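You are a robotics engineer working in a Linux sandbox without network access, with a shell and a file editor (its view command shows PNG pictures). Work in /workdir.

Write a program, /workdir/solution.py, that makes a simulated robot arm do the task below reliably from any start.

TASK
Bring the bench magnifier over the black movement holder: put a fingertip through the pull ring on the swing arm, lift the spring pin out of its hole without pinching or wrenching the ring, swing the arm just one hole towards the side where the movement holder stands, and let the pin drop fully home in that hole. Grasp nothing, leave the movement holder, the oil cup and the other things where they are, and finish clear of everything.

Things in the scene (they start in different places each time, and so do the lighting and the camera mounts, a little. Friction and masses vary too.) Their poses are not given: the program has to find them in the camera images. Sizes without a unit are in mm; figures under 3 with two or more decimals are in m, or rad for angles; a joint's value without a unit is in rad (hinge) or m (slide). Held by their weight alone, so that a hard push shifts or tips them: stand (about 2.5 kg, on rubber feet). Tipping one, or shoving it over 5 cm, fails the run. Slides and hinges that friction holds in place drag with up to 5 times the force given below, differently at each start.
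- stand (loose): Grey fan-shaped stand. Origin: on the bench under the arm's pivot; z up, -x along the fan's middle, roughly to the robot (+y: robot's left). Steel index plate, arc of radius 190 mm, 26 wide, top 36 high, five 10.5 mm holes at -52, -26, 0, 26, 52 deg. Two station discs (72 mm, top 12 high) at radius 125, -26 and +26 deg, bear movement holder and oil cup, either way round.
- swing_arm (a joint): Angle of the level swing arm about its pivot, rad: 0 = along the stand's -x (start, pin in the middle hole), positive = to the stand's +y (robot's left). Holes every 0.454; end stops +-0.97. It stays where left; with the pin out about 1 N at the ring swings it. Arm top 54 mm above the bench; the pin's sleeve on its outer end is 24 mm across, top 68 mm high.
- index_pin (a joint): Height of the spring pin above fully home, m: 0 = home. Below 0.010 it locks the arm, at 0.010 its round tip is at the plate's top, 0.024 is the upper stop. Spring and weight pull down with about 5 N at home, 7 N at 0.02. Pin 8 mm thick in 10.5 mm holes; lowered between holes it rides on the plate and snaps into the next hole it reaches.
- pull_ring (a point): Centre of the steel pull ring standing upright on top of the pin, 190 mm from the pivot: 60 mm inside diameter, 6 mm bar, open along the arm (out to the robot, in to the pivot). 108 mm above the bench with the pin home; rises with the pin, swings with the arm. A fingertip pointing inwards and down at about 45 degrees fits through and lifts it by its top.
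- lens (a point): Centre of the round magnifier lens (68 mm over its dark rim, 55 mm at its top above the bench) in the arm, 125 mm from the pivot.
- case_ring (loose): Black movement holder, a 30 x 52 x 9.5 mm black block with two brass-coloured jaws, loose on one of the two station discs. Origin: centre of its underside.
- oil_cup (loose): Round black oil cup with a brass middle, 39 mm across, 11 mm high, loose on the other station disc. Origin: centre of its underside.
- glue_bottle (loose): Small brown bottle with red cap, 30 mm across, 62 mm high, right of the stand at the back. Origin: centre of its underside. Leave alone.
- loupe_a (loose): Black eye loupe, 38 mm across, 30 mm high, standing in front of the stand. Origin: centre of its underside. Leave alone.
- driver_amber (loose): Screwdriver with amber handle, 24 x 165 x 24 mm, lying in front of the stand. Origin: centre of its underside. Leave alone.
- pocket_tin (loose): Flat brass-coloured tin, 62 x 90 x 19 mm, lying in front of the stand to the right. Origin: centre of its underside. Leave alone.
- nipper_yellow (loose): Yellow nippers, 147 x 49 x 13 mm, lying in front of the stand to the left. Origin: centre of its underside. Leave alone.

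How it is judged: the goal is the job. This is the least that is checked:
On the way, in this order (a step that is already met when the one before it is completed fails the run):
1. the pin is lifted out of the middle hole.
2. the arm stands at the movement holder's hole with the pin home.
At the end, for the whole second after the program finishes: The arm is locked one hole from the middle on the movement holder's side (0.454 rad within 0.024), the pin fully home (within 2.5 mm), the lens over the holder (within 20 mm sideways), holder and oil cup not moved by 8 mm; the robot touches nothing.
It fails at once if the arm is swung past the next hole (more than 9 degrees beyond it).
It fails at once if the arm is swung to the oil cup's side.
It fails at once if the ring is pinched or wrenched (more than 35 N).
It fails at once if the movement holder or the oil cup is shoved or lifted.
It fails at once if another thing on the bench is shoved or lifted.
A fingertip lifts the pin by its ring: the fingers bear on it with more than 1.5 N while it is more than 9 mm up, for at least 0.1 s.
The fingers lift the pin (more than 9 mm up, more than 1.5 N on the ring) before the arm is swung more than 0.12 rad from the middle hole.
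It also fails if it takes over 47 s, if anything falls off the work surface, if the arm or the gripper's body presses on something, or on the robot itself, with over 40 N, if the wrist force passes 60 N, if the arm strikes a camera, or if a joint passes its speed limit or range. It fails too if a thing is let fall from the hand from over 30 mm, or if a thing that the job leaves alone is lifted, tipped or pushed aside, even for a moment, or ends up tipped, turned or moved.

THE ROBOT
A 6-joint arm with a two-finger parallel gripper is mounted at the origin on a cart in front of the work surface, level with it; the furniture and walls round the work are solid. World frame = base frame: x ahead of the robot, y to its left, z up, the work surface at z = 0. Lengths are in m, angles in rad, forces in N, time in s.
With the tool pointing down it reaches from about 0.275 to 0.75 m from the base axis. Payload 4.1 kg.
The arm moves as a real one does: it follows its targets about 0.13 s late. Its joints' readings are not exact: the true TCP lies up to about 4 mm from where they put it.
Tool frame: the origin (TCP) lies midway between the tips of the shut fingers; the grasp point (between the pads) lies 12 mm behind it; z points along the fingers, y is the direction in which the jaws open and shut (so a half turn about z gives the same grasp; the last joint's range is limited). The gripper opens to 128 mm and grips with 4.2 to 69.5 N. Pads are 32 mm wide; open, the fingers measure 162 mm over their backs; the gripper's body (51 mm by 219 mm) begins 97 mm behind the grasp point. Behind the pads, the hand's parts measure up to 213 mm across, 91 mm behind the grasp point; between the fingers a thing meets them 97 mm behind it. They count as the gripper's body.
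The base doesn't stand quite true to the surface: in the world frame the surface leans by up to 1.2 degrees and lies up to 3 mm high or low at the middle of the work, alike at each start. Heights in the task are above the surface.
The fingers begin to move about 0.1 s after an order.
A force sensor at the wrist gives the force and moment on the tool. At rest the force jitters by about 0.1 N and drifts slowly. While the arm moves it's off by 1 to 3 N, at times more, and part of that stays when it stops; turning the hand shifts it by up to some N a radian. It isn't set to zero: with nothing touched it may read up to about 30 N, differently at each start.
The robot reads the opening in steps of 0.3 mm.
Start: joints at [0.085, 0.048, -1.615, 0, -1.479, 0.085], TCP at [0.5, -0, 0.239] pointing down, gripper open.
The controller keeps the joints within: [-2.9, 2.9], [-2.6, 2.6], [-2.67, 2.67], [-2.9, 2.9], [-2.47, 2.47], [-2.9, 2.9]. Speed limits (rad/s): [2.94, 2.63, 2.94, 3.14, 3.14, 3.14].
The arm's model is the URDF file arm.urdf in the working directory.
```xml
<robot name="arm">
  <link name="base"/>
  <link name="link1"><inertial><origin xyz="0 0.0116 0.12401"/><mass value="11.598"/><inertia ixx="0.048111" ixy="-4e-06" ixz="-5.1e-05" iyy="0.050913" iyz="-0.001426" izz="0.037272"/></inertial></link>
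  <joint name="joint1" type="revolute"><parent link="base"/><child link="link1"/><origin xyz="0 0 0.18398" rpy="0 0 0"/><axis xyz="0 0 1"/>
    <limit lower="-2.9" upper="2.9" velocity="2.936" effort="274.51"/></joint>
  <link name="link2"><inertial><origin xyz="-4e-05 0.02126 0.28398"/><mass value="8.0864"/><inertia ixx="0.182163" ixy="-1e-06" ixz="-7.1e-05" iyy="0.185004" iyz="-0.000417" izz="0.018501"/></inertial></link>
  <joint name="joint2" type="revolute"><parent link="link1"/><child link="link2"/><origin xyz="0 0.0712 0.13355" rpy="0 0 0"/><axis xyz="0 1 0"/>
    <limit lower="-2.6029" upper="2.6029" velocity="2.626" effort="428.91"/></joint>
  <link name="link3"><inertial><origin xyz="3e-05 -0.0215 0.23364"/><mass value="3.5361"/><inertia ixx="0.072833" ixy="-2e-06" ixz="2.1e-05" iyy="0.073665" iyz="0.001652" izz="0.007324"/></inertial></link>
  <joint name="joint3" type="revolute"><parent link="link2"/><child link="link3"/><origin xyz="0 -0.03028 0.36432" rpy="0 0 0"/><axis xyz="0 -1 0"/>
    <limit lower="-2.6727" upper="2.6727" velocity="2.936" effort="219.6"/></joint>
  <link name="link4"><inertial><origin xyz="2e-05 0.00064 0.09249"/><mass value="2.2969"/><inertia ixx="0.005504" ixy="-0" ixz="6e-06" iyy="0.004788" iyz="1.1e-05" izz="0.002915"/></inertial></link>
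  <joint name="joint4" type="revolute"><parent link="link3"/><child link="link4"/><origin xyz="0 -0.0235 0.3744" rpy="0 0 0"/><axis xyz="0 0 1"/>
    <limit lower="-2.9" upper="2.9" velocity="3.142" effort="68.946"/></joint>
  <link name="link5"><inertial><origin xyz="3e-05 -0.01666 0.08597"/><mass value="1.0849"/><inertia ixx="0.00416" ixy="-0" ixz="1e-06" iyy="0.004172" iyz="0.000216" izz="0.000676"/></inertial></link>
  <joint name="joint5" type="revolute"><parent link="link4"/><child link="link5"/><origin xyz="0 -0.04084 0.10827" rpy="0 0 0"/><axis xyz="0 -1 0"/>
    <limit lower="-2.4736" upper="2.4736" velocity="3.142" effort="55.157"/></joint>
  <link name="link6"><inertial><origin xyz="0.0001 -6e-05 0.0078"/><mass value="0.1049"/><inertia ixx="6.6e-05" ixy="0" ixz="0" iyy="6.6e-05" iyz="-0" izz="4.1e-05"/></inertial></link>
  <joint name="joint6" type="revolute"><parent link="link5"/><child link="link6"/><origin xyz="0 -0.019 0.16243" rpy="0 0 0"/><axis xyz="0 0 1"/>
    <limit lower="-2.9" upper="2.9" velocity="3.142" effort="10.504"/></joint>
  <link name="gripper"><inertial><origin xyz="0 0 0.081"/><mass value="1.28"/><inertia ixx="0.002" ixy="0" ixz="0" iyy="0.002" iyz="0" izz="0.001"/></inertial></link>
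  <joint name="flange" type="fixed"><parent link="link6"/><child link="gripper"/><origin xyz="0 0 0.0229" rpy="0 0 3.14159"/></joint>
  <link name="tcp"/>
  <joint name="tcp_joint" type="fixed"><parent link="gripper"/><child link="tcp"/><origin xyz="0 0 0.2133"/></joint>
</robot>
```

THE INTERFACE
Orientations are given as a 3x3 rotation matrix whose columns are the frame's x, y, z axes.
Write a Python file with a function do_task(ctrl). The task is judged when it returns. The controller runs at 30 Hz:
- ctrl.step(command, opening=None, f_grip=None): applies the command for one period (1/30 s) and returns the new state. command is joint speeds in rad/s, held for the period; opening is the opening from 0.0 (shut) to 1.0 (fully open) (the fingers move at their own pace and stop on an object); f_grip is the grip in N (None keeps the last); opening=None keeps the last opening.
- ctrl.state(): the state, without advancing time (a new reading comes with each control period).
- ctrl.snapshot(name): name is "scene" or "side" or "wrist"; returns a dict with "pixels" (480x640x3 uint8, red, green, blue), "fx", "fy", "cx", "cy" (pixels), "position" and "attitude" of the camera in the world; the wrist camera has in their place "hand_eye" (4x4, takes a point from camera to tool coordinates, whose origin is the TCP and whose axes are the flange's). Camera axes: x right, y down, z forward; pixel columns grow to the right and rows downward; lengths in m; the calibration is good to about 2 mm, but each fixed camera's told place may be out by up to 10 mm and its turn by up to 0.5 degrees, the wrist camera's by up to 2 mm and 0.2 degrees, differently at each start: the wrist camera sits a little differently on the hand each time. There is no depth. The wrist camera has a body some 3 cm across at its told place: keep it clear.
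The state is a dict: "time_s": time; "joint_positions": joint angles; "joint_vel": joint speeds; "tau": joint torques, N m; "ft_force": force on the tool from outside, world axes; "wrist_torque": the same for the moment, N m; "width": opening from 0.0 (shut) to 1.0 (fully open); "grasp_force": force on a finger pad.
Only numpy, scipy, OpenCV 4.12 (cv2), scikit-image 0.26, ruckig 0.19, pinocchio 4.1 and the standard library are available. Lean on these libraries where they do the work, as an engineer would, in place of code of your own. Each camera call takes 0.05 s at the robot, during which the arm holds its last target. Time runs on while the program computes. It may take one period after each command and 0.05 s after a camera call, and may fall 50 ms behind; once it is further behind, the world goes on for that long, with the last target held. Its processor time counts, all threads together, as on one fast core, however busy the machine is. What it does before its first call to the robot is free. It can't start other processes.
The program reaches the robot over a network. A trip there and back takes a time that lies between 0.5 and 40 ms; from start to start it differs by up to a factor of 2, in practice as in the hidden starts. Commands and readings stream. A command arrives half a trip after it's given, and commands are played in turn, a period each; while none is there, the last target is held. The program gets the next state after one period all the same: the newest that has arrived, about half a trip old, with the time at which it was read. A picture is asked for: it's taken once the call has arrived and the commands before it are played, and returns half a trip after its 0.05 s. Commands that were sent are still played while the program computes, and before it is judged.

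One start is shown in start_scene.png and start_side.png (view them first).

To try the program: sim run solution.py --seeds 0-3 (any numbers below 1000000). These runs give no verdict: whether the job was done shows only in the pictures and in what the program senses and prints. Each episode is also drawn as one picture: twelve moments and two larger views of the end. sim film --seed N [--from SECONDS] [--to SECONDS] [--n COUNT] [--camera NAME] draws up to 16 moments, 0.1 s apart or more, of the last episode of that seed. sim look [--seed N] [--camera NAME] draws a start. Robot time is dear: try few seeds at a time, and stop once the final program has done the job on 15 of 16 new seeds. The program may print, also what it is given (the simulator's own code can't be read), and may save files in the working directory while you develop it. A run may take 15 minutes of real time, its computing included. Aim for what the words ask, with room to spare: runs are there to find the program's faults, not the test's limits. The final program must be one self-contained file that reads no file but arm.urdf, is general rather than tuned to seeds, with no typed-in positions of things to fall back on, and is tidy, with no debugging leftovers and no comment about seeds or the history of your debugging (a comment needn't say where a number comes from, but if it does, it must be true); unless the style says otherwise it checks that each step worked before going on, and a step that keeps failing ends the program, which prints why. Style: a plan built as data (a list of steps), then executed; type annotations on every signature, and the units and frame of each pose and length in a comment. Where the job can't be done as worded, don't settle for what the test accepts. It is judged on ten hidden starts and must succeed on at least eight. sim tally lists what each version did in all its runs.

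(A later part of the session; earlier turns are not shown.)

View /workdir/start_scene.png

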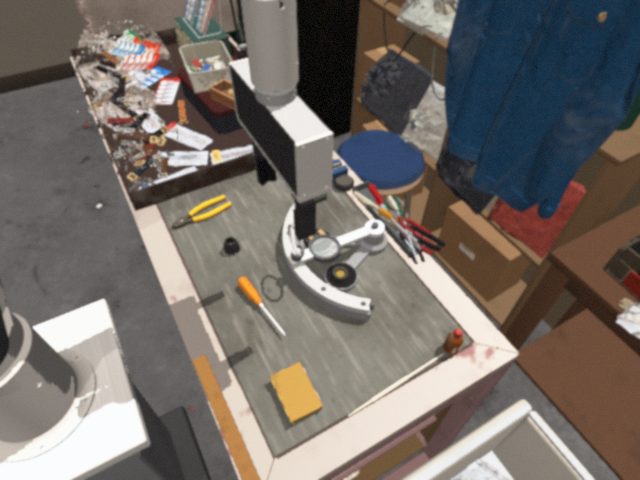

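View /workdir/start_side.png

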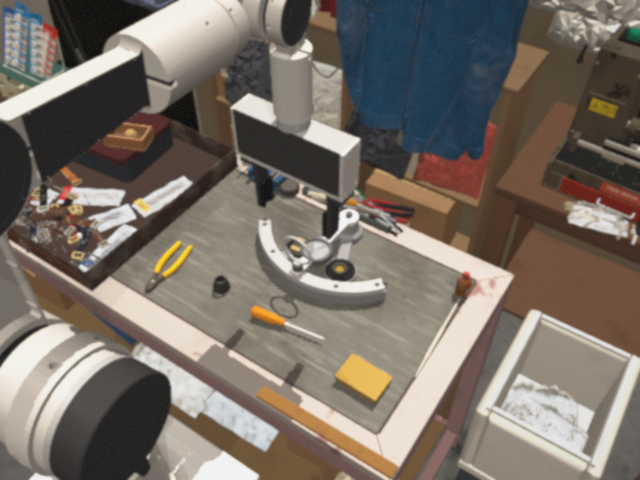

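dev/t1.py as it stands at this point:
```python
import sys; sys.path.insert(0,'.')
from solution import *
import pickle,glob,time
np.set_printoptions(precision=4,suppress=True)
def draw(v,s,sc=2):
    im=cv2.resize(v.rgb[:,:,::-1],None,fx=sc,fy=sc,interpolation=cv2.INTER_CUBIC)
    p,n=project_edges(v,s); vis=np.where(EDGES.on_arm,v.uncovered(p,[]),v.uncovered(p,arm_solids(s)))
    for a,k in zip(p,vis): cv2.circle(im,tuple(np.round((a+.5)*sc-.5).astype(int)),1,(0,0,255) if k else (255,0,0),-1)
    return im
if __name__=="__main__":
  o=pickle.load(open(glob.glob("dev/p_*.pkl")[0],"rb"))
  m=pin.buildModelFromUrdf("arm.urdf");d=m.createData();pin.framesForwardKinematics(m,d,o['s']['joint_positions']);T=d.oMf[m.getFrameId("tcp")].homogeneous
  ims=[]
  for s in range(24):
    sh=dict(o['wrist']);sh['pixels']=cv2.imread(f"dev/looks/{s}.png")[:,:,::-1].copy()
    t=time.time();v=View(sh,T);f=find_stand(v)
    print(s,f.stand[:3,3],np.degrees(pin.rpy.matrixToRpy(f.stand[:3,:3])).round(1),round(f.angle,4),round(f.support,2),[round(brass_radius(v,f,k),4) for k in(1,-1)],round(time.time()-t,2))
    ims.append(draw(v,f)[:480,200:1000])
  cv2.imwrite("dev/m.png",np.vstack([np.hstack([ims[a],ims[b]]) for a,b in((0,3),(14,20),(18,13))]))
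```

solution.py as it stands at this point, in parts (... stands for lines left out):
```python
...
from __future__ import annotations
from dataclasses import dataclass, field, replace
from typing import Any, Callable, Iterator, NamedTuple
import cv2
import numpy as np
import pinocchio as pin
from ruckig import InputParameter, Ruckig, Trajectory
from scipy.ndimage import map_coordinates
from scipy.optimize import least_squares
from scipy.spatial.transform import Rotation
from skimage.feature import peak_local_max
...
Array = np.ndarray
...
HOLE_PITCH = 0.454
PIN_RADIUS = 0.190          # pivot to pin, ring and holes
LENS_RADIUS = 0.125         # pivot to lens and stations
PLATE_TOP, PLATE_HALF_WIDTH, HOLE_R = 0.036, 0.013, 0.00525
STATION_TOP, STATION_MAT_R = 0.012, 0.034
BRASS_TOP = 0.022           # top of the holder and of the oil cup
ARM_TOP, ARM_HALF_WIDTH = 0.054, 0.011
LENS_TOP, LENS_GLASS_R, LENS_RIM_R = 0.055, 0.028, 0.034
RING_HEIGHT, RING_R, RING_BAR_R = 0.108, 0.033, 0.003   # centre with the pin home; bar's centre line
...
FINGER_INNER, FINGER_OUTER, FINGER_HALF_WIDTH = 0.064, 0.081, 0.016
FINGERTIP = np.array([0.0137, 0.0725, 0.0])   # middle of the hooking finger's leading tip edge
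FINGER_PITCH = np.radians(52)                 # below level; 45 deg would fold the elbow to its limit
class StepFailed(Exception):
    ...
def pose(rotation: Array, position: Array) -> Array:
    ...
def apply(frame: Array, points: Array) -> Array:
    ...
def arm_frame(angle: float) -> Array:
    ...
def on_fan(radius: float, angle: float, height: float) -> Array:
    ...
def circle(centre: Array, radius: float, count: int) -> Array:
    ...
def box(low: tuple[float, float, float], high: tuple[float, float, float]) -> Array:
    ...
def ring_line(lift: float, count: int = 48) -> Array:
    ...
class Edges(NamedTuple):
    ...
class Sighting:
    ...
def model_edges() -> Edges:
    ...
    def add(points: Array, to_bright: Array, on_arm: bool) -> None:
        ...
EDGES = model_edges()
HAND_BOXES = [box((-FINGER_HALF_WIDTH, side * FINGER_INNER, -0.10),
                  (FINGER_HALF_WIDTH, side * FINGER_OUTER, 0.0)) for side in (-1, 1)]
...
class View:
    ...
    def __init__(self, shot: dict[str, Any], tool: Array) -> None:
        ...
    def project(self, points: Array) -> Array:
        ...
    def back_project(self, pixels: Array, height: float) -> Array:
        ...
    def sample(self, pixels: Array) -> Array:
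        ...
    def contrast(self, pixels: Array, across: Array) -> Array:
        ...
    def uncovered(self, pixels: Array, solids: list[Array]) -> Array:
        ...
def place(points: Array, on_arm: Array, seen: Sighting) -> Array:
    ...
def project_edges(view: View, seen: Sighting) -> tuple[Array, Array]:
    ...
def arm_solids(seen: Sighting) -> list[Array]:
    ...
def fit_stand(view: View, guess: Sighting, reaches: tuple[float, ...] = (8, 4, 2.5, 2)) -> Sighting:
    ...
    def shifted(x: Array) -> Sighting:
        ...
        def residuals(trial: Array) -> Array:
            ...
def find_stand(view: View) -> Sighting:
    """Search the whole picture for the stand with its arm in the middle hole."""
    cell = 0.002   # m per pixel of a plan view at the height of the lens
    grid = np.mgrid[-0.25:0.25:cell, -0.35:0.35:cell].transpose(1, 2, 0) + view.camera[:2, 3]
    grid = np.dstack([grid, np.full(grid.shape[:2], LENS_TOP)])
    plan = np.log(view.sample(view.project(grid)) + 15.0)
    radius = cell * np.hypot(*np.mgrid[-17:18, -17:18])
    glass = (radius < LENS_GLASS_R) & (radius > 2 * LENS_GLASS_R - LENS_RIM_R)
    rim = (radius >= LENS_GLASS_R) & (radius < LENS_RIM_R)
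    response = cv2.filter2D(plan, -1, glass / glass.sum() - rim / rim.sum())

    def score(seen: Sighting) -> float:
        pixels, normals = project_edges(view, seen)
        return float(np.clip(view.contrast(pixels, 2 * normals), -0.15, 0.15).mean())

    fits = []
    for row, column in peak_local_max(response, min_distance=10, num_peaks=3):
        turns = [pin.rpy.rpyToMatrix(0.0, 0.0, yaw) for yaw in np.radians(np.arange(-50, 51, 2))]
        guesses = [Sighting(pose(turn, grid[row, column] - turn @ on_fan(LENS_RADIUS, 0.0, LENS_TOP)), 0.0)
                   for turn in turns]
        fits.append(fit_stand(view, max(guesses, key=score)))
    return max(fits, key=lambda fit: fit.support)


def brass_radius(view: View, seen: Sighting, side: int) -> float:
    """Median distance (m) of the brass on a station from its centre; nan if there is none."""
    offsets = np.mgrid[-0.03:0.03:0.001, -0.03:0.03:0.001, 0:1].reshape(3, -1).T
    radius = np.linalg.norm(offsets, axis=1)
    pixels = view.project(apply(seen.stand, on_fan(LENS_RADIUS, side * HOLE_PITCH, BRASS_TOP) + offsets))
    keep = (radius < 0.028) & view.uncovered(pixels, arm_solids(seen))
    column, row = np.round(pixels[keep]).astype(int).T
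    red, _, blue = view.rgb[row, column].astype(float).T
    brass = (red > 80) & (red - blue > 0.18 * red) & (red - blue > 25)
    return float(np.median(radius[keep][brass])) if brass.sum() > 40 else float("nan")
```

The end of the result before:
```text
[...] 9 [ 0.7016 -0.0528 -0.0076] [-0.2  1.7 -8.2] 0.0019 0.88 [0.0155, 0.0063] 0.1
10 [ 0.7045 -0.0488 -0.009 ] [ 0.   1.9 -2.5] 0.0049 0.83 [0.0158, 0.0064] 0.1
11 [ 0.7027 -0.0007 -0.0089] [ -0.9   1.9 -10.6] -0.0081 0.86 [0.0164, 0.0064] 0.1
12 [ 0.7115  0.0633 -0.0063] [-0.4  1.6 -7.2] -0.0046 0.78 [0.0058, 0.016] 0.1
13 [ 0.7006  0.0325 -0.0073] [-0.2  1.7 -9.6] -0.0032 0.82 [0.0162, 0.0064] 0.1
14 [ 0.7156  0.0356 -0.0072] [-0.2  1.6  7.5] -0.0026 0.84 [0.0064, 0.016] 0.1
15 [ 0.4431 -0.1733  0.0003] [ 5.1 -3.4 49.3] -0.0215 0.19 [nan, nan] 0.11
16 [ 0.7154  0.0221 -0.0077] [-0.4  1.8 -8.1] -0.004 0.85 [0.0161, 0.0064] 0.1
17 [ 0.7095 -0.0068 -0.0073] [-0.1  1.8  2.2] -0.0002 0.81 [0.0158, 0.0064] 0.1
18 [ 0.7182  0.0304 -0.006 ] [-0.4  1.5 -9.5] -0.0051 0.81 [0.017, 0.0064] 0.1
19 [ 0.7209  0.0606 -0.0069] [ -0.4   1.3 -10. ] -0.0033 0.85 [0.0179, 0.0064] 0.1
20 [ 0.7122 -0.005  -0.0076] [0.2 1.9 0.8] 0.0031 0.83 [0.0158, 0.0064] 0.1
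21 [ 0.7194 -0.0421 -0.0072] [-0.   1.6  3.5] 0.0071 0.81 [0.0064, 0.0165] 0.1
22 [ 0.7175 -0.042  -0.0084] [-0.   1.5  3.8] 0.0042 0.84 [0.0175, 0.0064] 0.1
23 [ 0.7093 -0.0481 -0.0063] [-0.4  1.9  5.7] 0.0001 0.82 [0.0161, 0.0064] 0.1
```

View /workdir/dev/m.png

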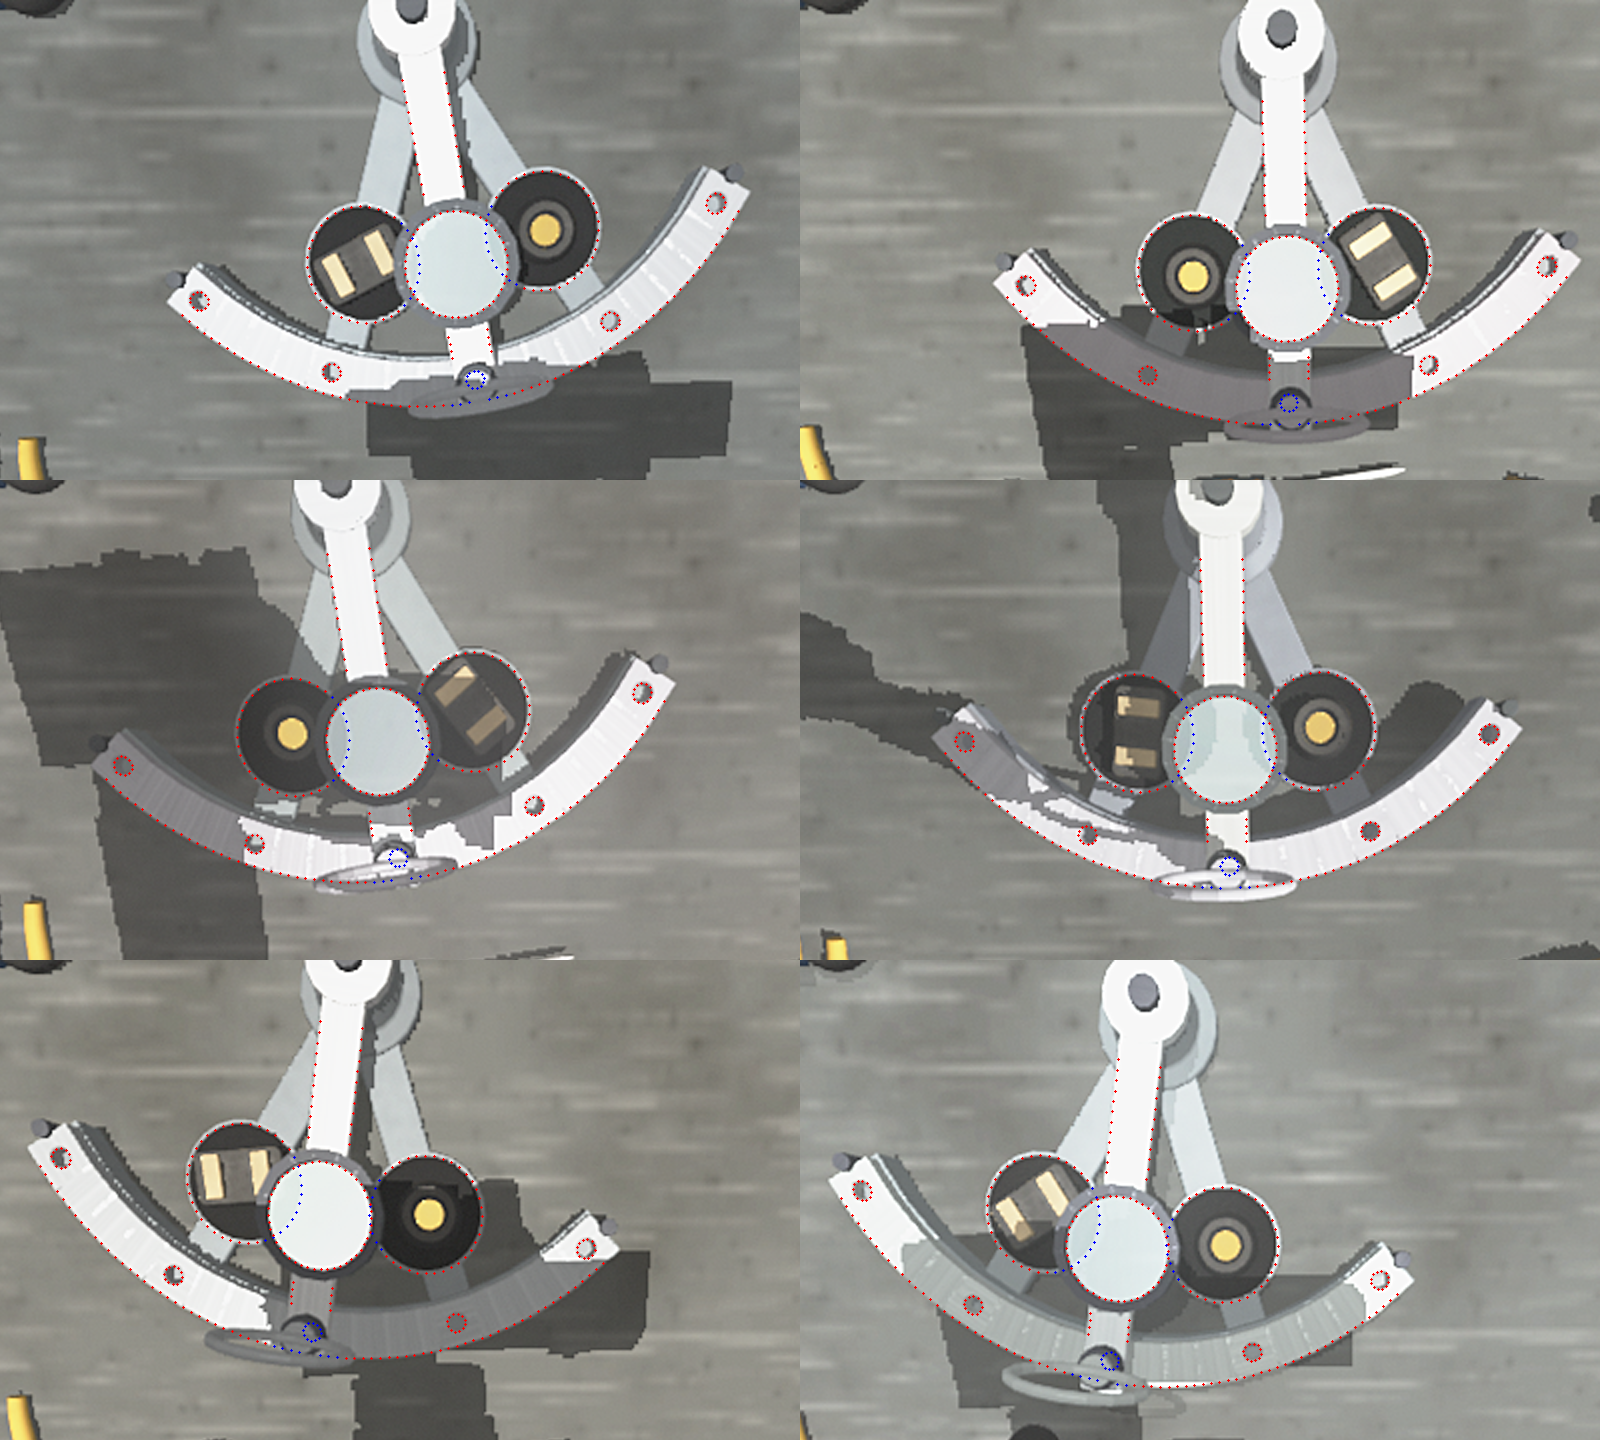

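```bash
cd /workdir; python - <<'E'
s=open('solution.py').read()
old=s[s.index("    fits = []\n"):s.index("def brass_radius")]
new='''    turns = [pin.rpy.rpyToMatrix(0.0, 0.0, yaw) for yaw in np.radians(np.arange(-45, 46, 3))]
    lens = on_fan(LENS_RADIUS, 0.0, LENS_TOP)
    guesses = [max((Sighting(pose(turn, grid[row, column] - turn @ lens), 0.0) for turn in turns), key=score)
               for row, column in peak_local_max(response, min_distance=8, num_peaks=12)]
    fits = [fit_stand(view, guess) for guess in sorted(guesses, key=score)[-3:]]
    return max(fits, key=lambda fit: fit.support)


'''
s=s.replace(old,new)
s=s.replace('''    response = cv2.filter2D(plan, -1, glass / glass.sum() - rim / rim.sum())
''','''    response = cv2.filter2D(plan, -1, glass / glass.sum() - rim / rim.sum())
    response[~view.uncovered(view.project(grid).reshape(-1, 2), []).reshape(plan.shape)] = 0.0
''')
s+='''

# ---------------------------------------------------------------- motion

PERIOD = 1 / 30
JOINT_LIMITS = np.array([2.9, 2.6, 2.67, 2.9, 2.47, 2.9]) - 0.02   # rad
JOINT_SPEED = 1.8                                                  # rad/s


def profile(length: float, speed: float) -> Array:
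    """Share of a path done after each period, for a smooth move of a length (m) at a speed (m/s)."""
    if length < 1e-5:
        return np.ones(1)
    request, trajectory = InputParameter(1), Trajectory(1)
    request.target_position = [length]
    request.max_velocity, request.max_acceleration, request.max_jerk = [speed], [3 * speed], [20 * speed]
    Ruckig(1).calculate(request, trajectory)
    times = np.arange(PERIOD, trajectory.duration + PERIOD, PERIOD)
    return np.array([trajectory.at_time(min(t, trajectory.duration))[0][0] for t in times]) / length


class Robot:
    """Moves the tool through world poses, and reads the wrist's force sensor and camera."""

    def __init__(self, ctrl: Any) -> None:
        self.ctrl = ctrl
        self.model = pin.buildModelFromUrdf("arm.urdf")
        self.data = self.model.createData()
        self.tcp = self.model.getFrameId("tcp")
        self.state = ctrl.state()
        self.target = np.array(self.state["joint_positions"])   # rad
        self.force_zero = np.array(self.state["ft_force"])      # N, world

    def tool_at(self, joints: Array) -> Array:
        """Tool pose (m, world) at joint angles (rad)."""
        pin.framesForwardKinematics(self.model, self.data, joints)
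        return self.data.oMf[self.tcp].homogeneous

    def solve(self, tool: Array, joints: Array) -> Array:
        """Joint angles (rad) near the given ones that reach a tool pose (m, world)."""
        for _ in range(20):
            error = pin.log6(np.linalg.inv(self.tool_at(joints)) @ tool).vector
            if np.linalg.norm(error) < 1e-6 and np.all(np.abs(joints) < JOINT_LIMITS):
                return joints
            jacobian = pin.computeFrameJacobian(self.model, self.data, joints, self.tcp)
            joints = joints + np.linalg.lstsq(jacobian, error, rcond=1e-4)[0]
        raise StepFailed("the path is out of the arm's reach")

    def step(self, joints: Array) -> None:
        """Spend one period moving the joint targets towards joints (rad)."""
        speed = (joints - self.target) / PERIOD
        speed /= max(1.0, np.abs(speed).max() / JOINT_SPEED)
        self.target = self.target + speed * PERIOD
        self.state = self.ctrl.step(speed, 1.0, 40.0)

    def follow(self, tools: list[Array]) -> Iterator[int]:
        """Pass through tool poses (m, world), one a period, yielding the index of each."""
        path = [self.target]
        for tool in tools:
            path.append(self.solve(tool, path[-1]))
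        for index, joints in enumerate(path[1:]):
            self.step(joints)
            while np.abs(joints - self.target).max() > 1e-9:
                self.step(joints)
            yield index

    def force(self) -> Array:
        """Force on the hand (N, world) since the sensor was last zeroed."""
        return self.state["ft_force"] - self.force_zero

    def settle(self, duration: float = 0.4) -> Array:
        """Hold still for a duration (s); return the mean force (N, world) at its end."""
        forces = []
        for _ in range(round(duration / PERIOD)):
            self.step(self.target)
            forces.append(self.force())
        return np.mean(forces[-4:], axis=0)

    def zero_force(self) -> None:
        """Come to rest and take the present force as that of touching nothing."""
        self.force_zero = self.force_zero + self.settle()

    def look(self) -> View:
        """Take a wrist picture; the arm must be at rest."""
        tool = self.tool_at(np.array(self.state["joint_positions"]))
        return View(self.ctrl.snapshot("wrist"), tool)


class Hook(NamedTuple):
    """Place of the fingertip, measured from the ring's centre with the pin home."""
    angle: float    # rad about the pivot, like the arm's angle
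    inset: float    # m towards the pivot
    height: float   # m upwards

    def tool(self, stand: Array) -> Array:
        """Tool pose (m, world) with the finger pointing inwards and down, given the stand's pose."""
        turn = pin.rpy.rpyToMatrix(np.pi, FINGER_PITCH - np.pi / 2, 0.0)
        tip = on_fan(PIN_RADIUS - self.inset, 0.0, RING_HEIGHT + self.height)
        return stand @ arm_frame(self.angle) @ pose(turn, tip - turn @ FINGERTIP)


def straight(start: Array, goal: Array, speed: float) -> list[Array]:
    """Tool poses (m, world), one a period, along a straight line at a speed (m/s)."""
    turn = pin.log3(start[:3, :3].T @ goal[:3, :3])
    shift = goal[:3, 3] - start[:3, 3]
    length = max(np.linalg.norm(shift), 0.3 * np.linalg.norm(turn))   # a radian counts as 0.3 m
    return [pose(start[:3, :3] @ pin.exp3(s * turn), start[:3, 3] + s * shift) for s in profile(length, speed)]
'''
open('solution.py','w').write(s)
E
python dev/t1.py | cut -c1-110 | sed -n '8p;16p'
cat > dev/collect_tail.py <<'E'

def do_task(ctrl):
    import pickle,time
    r=Robot(ctrl); r.settle(.2); views=[r.look()]
    s=find_stand(views[0]); print(s)
    st=pose(pin.rpy.rpyToMatrix(0,0,pin.rpy.matrixToRpy(s.stand[:3,:3])[2]),[*s.stand[:2,3],0])
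    def go(T):
        r.zero_force(); mx=0
        for _ in r.follow(straight(r.tool_at(r.target),T,.15)): mx=max(mx,np.linalg.norm(r.force()))
        f=r.settle(.5); views.append(r.look()); print(r.state['time_s'],r.target.round(3),(r.state['joint_positions']-r.target).round(4),mx,f.round(2))
    go(pose(np.diag([1.,-1,-1]),apply(st,np.array([-.16,0,.19]))))
    for h in (Hook(0,-.025,.07),Hook(0,-.025,.01),Hook(0,-.025,.07),Hook(.454,-.025,.06),Hook(0,-.025,.07),Hook(-.454,-.025,.06)):
        go(h.tool(st))
    pickle.dump([v.__dict__ for v in views],open(f"dev/c_{int(s.stand[1,3]*1e3)}.pkl","wb"))
E
cat solution.py dev/collect_tail.py > dev/collect.py; sim run dev/collect.py --seeds 0-1; ls dev
```

```text
7 [ 0.7076 -0.0175 -0.0087] [0.  2.  7.9] 0.0041 0.84 [0.0156, 0.0064] 0.15
15 [ 0.7061 -0.031  -0.0077] [ -0.4   2.1 -10.4] -0.0014 0.85 [0.016, 0.0063] 0.16
seed 0: ran (18.11 s, 0.1 s of it while the program computed)
  peaks (forces smoothed over 0.04 s; joint_speed as a share of its limit): {'wrist_N': 0.93, 'joint_speed': 0.53}
  printed:
    Sighting(stand=array([[ 0.98368949, -0.17701177,  0.0319661 ,  0.71300848],
           [ 0.17701769,  0.98420406,  0.00266726, -0.00135909],
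           [-0.0319333 ,  0.00303481,  0.99948539, -0.00777123],
           [ 0.        ,  0.        ,  0.        ,  1.        ]]), angle=np.float64(-0.0005903696431189213), support=0.8253968253968254)
    2.2917 [ 0.023  0.22  -1.527 -0.    -1.395  0.023] [ 0.0002 -0.002   0.0007  0.0001  0.      0.    ] 1.3919027370982877 [-0.16  0.3  -0.28]
    5.125 [ 0.123 -0.708 -2.503  0.054 -0.684 -0.085] [-0.0002  0.0021  0.0022 -0.0002  0.      0.    ] 1.641122230625233 [-0.25 -0.12  0.18]
    6.9917 [ 0.123 -0.615 -2.585  0.07  -0.51  -0.105] [ 0.0003 -0.002   0.0013 -0.0001  0.      0.    ] 1.5126746671395734 [-0.06  0.29 -0.04]
    8.85 [ 0.123 -0.708 -2.503  0.054 -0.684 -0.085] [-0.0002  0.0008  0.0006 -0.      0.0001 -0.    ] 1.3496329019384012 [-0.03 -0.   -0.18]
    11.5167 [ 0.689 -0.288 -2.355 -0.766 -0.819  1.431] [-0.0002 -0.0028 -0.     -0.0001  0.0001  0.    ] 1.518926486399518 [ 0.34 -0.1  -0.26]
    14.15 [ 0.123 -0.708 -2.503  0.054 -0.684 -0.085] [ 0.0011 -0.0004  0.0007 -0.0003  0.0001  0.0001] 1.7394123432069948 [-0.67  0.27  0.18]
    16.7417 [-0.575 -0.214 -2.13   0.711 -1.079 -1.508] [ 0.0007 -0.0027 -0.0001 -0.      0.0001 -0.    ] 1.3027682016861202 [-0.34  0.07 -0.09]
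seed 1: ran (17.79 s, 0.11 s of it while the program computed)
  peaks (forces smoothed over 0.04 s; joint_speed as a share of its limit): {'wrist_N': 0.93, 'joint_speed': 0.54}
  printed:
    Sighting(stand=array([[ 0.98279997, -0.1831935 ,  0.02333156,  0.72436526],
           [ 0.1830509 ,  0.98306985,  0.00812597,  0.06491202],
           [-0.02442518, -0.00371534,  0.99969476, -0.00712542],
           [ 0.        ,  0.        ,  0.        ,  1.        ]]), angle=np.float64(-0.0029974160500935458), support=0.8492063492063492)
    2.3667 [ 0.137  0.252 -1.489  0.    -1.401  0.137] [-0.0002 -0.0022  0.0006  0.0001  0.      0.    ] 2.0500961185675104 [ 0.15 -0.15 -0.15]
    5.1917 [ 0.363 -0.636 -2.496 -0.186 -0.635  0.292] [-0.0001  0.0022  0.0023 -0.     -0.     -0.    ] 1.3366139697256039 [-0.17 -0.11  0.47]
    7.0583 [ 0.36  -0.539 -2.582 -0.248 -0.455  0.362] [ 0.0001 -0.002   0.0014 -0.      0.     -0.    ] 1.4019784976544514 [-0.1   0.12 -0.19]
    8.925 [ 0.363 -0.636 -2.496 -0.186 -0.635  0.292] [-0.      0.0009  0.0006 -0.0001  0.0001 -0.    ] 1.589993013569571 [0.04 0.   0.04]
    11.2917 [ 0.796 -0.139 -2.234 -0.791 -0.86   1.542] [-0.0001 -0.0029 -0.0001  0.0001  0.0001 -0.    ] 1.668851206526592 [-0.02 -0.11  0.05]
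    13.65 [ 0.363 -0.636 -2.496 -0.186 -0.635  0.292] [ 0.0007  0.0005  0.0009 -0.0004  0.0002  0.    ] 1.6902381199081584 [0.15 0.14 0.13]
    16.4167 [-0.395 -0.29  -2.192  0.689 -0.983 -1.352] [ 0.001  -0.0028  0.0001 -0.0001  0.0001 -0.    ] 1.4764078298763461 [0.13 0.05 0.03]
seed 0 drawn, picture: /workdir/pics/film_3_0.png
seed 1 drawn, picture: /workdir/pics/film_3_1.png
2 run
c_-1.pkl
c_64.pkl
collect.py
collect_tail.py
g.py
looks
m.png
p.png
p_18773121.pkl
probe.py
t1.py
z.png
```

```bash
cd /workdir; cat > dev/t2.py <<'E'
import sys; sys.path.insert(0,'.');sys.path.insert(0,'dev')
import solution as S
from solution import *
from t1 import draw
import pickle,glob
def load(f):
    o=[]
    for d in pickle.load(open(f,'rb')):
        v=View.__new__(View);v.__dict__.update(d);o.append(v)
    return o
if __name__=="__main__":
  data=[];ims=[]
  for f in sorted(glob.glob('dev/c_*.pkl')):
    vs=load(f);s=find_stand(vs[0]);print(vs[0].focal,vs[0].centre)
    g=Sighting(pose(pin.rpy.rpyToMatrix(0,0,pin.rpy.matrixToRpy(s.stand[:3,:3])[2]),[*s.stand[:2,3],0]),0)
    for v in vs:
        f=fit_stand(v,g,(12,6,3,2))
        print(f.stand[:3,3],np.degrees(pin.rpy.matrixToRpy(f.stand[:3,:3])).round(1),round(f.angle,4),round(f.support,2),[round(brass_radius(v,f,k),4) for k in(1,-1)],apply(f.stand,on_fan(.19,0,.108)))
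        ims.append(draw(v,f)[:740,200:1100])
        p,n=project_edges(v,f);vis=np.where(EDGES.on_arm,v.uncovered(p,[]),v.uncovered(p,arm_solids(f)))
        off=np.arange(-2.5,2.6,.1);pr=p[:,None]+off[:,None]*n[:,None];b=(v.sample(pr+.75*n[:,None])-v.sample(pr-.75*n[:,None])).argmax(1)
        fo=p+off[b,None]*n;good=vis&(v.contrast(fo,n)>.04)&(abs(off[b])<2.4);data.append((v,f,fo,n,good))
  cv2.imwrite("dev/m.png",np.vstack([np.hstack([ims[a],ims[b]]) for a,b in((1,2),(3,5),(7,11))]))
  names="STATION_MAT_R STATION_TOP LENS_GLASS_R LENS_TOP ARM_HALF_WIDTH ARM_TOP PLATE_HALF_WIDTH HOLE_R".split()
  base=np.array([getattr(S,n) for n in names])
  for usek in (0,1):
    def res(x):
        for n,b,d in zip(names,base,x): setattr(S,n,b+d*1e-3)
        E=S.model_edges();o=[[x[8]*1e-3]]
        for i,(v,f,fo,n,good) in enumerate(data):
            y=x[9+7*i:16+7*i]*1e-3;s=Sighting(f.stand@pose(pin.exp3(y[3:6]),y[:3]),f.angle+y[6])
            p=v.project(place(E.points,E.on_arm,s));q=(p-v.centre)/v.focal;p=v.centre+v.focal*q*(1+usek*x[8]*1e-2*(q**2).sum(1,keepdims=True))
            o.append(((p-fo)*n).sum(1)[good])
        return np.concatenate(o)
    r=least_squares(res,np.zeros(9+7*len(data)),loss='cauchy',f_scale=.4,max_nfev=25)
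    print(dict(zip(names,(base*1e3+r.x[:8]).round(2))),r.x[8]*1e-2,r.cost,np.median(abs(r.fun)))
    for i,(v,f,*_) in enumerate(data):
        y=r.x[9+7*i:16+7*i]*1e-3;T=f.stand@pose(pin.exp3(y[3:6]),y[:3]);print('  ',T[:3,3],np.degrees(pin.rpy.matrixToRpy(T[:3,:3])).round(1),round(f.angle+y[6],4),apply(T,on_fan(.19,0,.108)))
E
python dev/t2.py
```

View /workdir/dev/m.png

```text
[333.052 333.052] [326.824  232.8566]
[ 0.713  -0.0014 -0.0078] [ 0.2  1.8 10.2] -0.0003 0.83 [0.0156, 0.0063] [ 0.5296 -0.0347  0.1062]
[ 0.7127 -0.0016 -0.0087] [ 0.1  2.3 10.2] -0.0045 0.86 [0.0157, 0.0063] [ 0.5301 -0.0347  0.1068]
[ 0.7149 -0.003  -0.0082] [-0.4  1.1 10.1] -0.0006 0.85 [0.0161, 0.0064] [ 0.5298 -0.035   0.1036]
[ 0.7147 -0.0028 -0.0072] [-0.4  1.2 10. ] -0.002 0.83 [0.0163, 0.0054] [ 0.5298 -0.0348  0.1048]
[ 0.715  -0.0031 -0.0082] [-0.6  1.1 10. ] -0.0023 0.83 [0.0162, 0.0064] [ 0.5298 -0.0347  0.1035]
[ 0.7148 -0.0033 -0.0068] [-0.4  1.1 10. ] -0.0 0.79 [0.0161, 0.0072] [ 0.5296 -0.0353  0.1049]
[ 0.7149 -0.0031 -0.0083] [-0.5  1.2 10. ] -0.0013 0.82 [0.0161, 0.0064] [ 0.53   -0.0348  0.1038]
[ 0.7146 -0.0021 -0.0069] [ 0.1  1.4 10.2] -0.0015 0.79 [0.0175, 0.0064] [ 0.5303 -0.0355  0.1057]
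[333.052 333.052] [326.824  232.8566]
[ 0.7244  0.0649 -0.0071] [-0.2  1.4 10.6] -0.0029 0.85 [0.0064, 0.0161] [0.5402 0.031  0.1055]
[ 0.7241  0.0647 -0.0098] [-0.3  2.5 10.6] -0.0051 0.87 [0.0064, 0.016] [0.5419 0.0313 0.1063]
[ 0.7254  0.0632 -0.0078] [-0.6  1.5 10.4] -0.0003 0.8 [0.0063, 0.0178] [0.5412 0.0304 0.1051]
[ 0.7254  0.0636 -0.007 ] [-0.4  1.4 10.5] 0.0007 0.79 [0.0063, 0.0187] [0.541  0.0301 0.1054]
[ 0.7254  0.0634 -0.0073] [-0.3  1.4 10.5] 0.0024 0.82 [0.0063, 0.0177] [0.5411 0.0299 0.1054]
[ 0.7265  0.0631 -0.0062] [-0.5  1.  10.4] 0.0025 0.78 [0.0064, 0.0211] [0.5414 0.0299 0.1051]
[ 0.7255  0.0633 -0.0078] [-0.5  1.4 10.4] 0.0002 0.8 [0.0064, 0.018] [0.5412 0.0303 0.1049]
[ 0.7254  0.0641 -0.0073] [ 0.1  1.2 10.6] 0.0004 0.85 [0.0059, 0.0166] [0.541  0.0294 0.1047]
{'STATION_MAT_R': np.float64(33.07), 'STATION_TOP': np.float64(11.47), 'LENS_GLASS_R': np.float64(27.64), 'LENS_TOP': np.float64(52.77), 'ARM_HALF_WIDTH': np.float64(11.03), 'ARM_TOP': np.float64(53.56), 'PLATE_HALF_WIDTH': np.float64(13.23), 'HOLE_R': np.float64(5.39)} -2.0829377616303727e-10 128.98397186299 0.1918862169274047
   [ 0.714  -0.0012 -0.0046] [ 0.2  0.8 10.2] 0.0005 [ 0.5286 -0.0351  0.1059]
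   [ 0.7138 -0.0016 -0.0055] [ 0.2  1.3 10.2] -0.0013 [ 0.5293 -0.0352  0.1067]
   [ 0.715  -0.0025 -0.0059] [-0.2  0.8 10.1] -0.0003 [ 0.5294 -0.0354  0.1046]
   [ 0.7151 -0.0026 -0.0056] [-0.3  0.7 10.1] -0.0005 [ 0.5293 -0.0351  0.1047]
   [ 0.7151 -0.0026 -0.0058] [-0.3  0.8 10.1] -0.0009 [ 0.5294 -0.0352  0.1047]
   [ 0.7149 -0.0025 -0.0048] [-0.2  0.8 10.2] 0.0018 [ 0.5293 -0.0354  0.1058]
   [ 0.7151 -0.0027 -0.0061] [-0.3  0.8 10.1] -0.0017 [ 0.5295 -0.035   0.1046]
   [ 0.7151 -0.0023 -0.0053] [-0.   0.9 10.2] -0.0009 [ 0.5298 -0.0354  0.1058]
   [ 0.7252  0.065  -0.0045] [-0.2  0.7 10.5] -0.0013 [0.5396 0.0308 0.1056]
   [ 0.7252  0.0647 -0.0061] [-0.2  1.3 10.6] -0.0031 [0.5408 0.0308 0.1061]
   [ 0.7259  0.0636 -0.0059] [-0.4  0.8 10.5] 0.0008 [0.5405 0.03   0.1049]
   [ 0.7259  0.0638 -0.0057] [-0.3  0.9 10.5] 0.0024 [0.5406 0.0299 0.1052]
   [ 0.7259  0.0637 -0.0057] [-0.3  0.8 10.5] 0.0018 [0.5406 0.0297 0.105 ]
   [ 0.7268  0.0636 -0.0048] [-0.3  0.6 10.5] 0.0027 [0.541  0.0298 0.1053]
   [ 0.726   0.0637 -0.0059] [-0.4  0.8 10.5] 0.001 [0.5406 0.0299 0.1047]
   [ 0.7258  0.0638 -0.0054] [-0.1  0.7 10.5] -0.0003 [0.5404 0.0296 0.105 ]
{'STATION_MAT_R': np.float64(33.07), 'STATION_TOP': np.float64(11.55), 'LENS_GLASS_R': np.float64(27.64), 'LENS_TOP': np.float64(52.82), 'ARM_HALF_WIDTH': np.float64(11.03), 'ARM_TOP': np.float64(53.71), 'PLATE_HALF_WIDTH': np.float64(13.24), 'HOLE_R': np.float64(5.39)} 0.0030334555090915627 128.8557311066344 0.19151913403746723
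   [ 0.714  -0.0012 -0.005 ] [ 0.2  0.8 10.2] 0.0004 [ 0.5285 -0.0351  0.1057]
   [ 0.7137 -0.0016 -0.0057] [ 0.2  1.3 10.2] -0.0013 [ 0.5293 -0.0352  0.1066]
   [ 0.7151 -0.0025 -0.0061] [-0.1  0.8 10.2] -0.0004 [ 0.5295 -0.0355  0.1044]
   [ 0.7152 -0.0025 -0.0058] [-0.3  0.7 10.1] -0.0005 [ 0.5294 -0.0352  0.1045]
   [ 0.7151 -0.0025 -0.0061] [-0.2  0.8 10.1] -0.0011 [ 0.5294 -0.0352  0.1045]
   [ 0.715  -0.0024 -0.0051] [-0.2  0.8 10.2] 0.0016 [ 0.5294 -0.0355  0.1055]
   [ 0.7152 -0.0026 -0.0063] [-0.3  0.8 10.1] -0.0017 [ 0.5296 -0.0351  0.1044]
   [ 0.7151 -0.0023 -0.0055] [-0.   1.  10.2] -0.0009 [ 0.5299 -0.0354  0.1057]
   [ 0.7251  0.065  -0.005 ] [-0.2  0.7 10.5] -0.001 [0.5396 0.0308 0.1054]
   [ 0.7252  0.0647 -0.0063] [-0.2  1.3 10.6] -0.0031 [0.5408 0.0308 0.106 ]
   [ 0.726   0.0637 -0.0061] [-0.3  0.9 10.5] 0.0007 [0.5407 0.0299 0.1047]
   [ 0.7259  0.0639 -0.006 ] [-0.2  0.9 10.5] 0.0022 [0.5407 0.0299 0.105 ]
   [ 0.7259  0.0637 -0.006 ] [-0.2  0.8 10.6] 0.0017 [0.5407 0.0297 0.1048]
   [ 0.7268  0.0637 -0.005 ] [-0.3  0.6 10.5] 0.0027 [0.5411 0.0297 0.105 ]
   [ 0.7261  0.0637 -0.0062] [-0.3  0.8 10.5] 0.0009 [0.5407 0.0299 0.1046]
   [ 0.7258  0.0638 -0.0056] [-0.1  0.8 10.5] -0.0003 [0.5404 0.0297 0.1049]
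```

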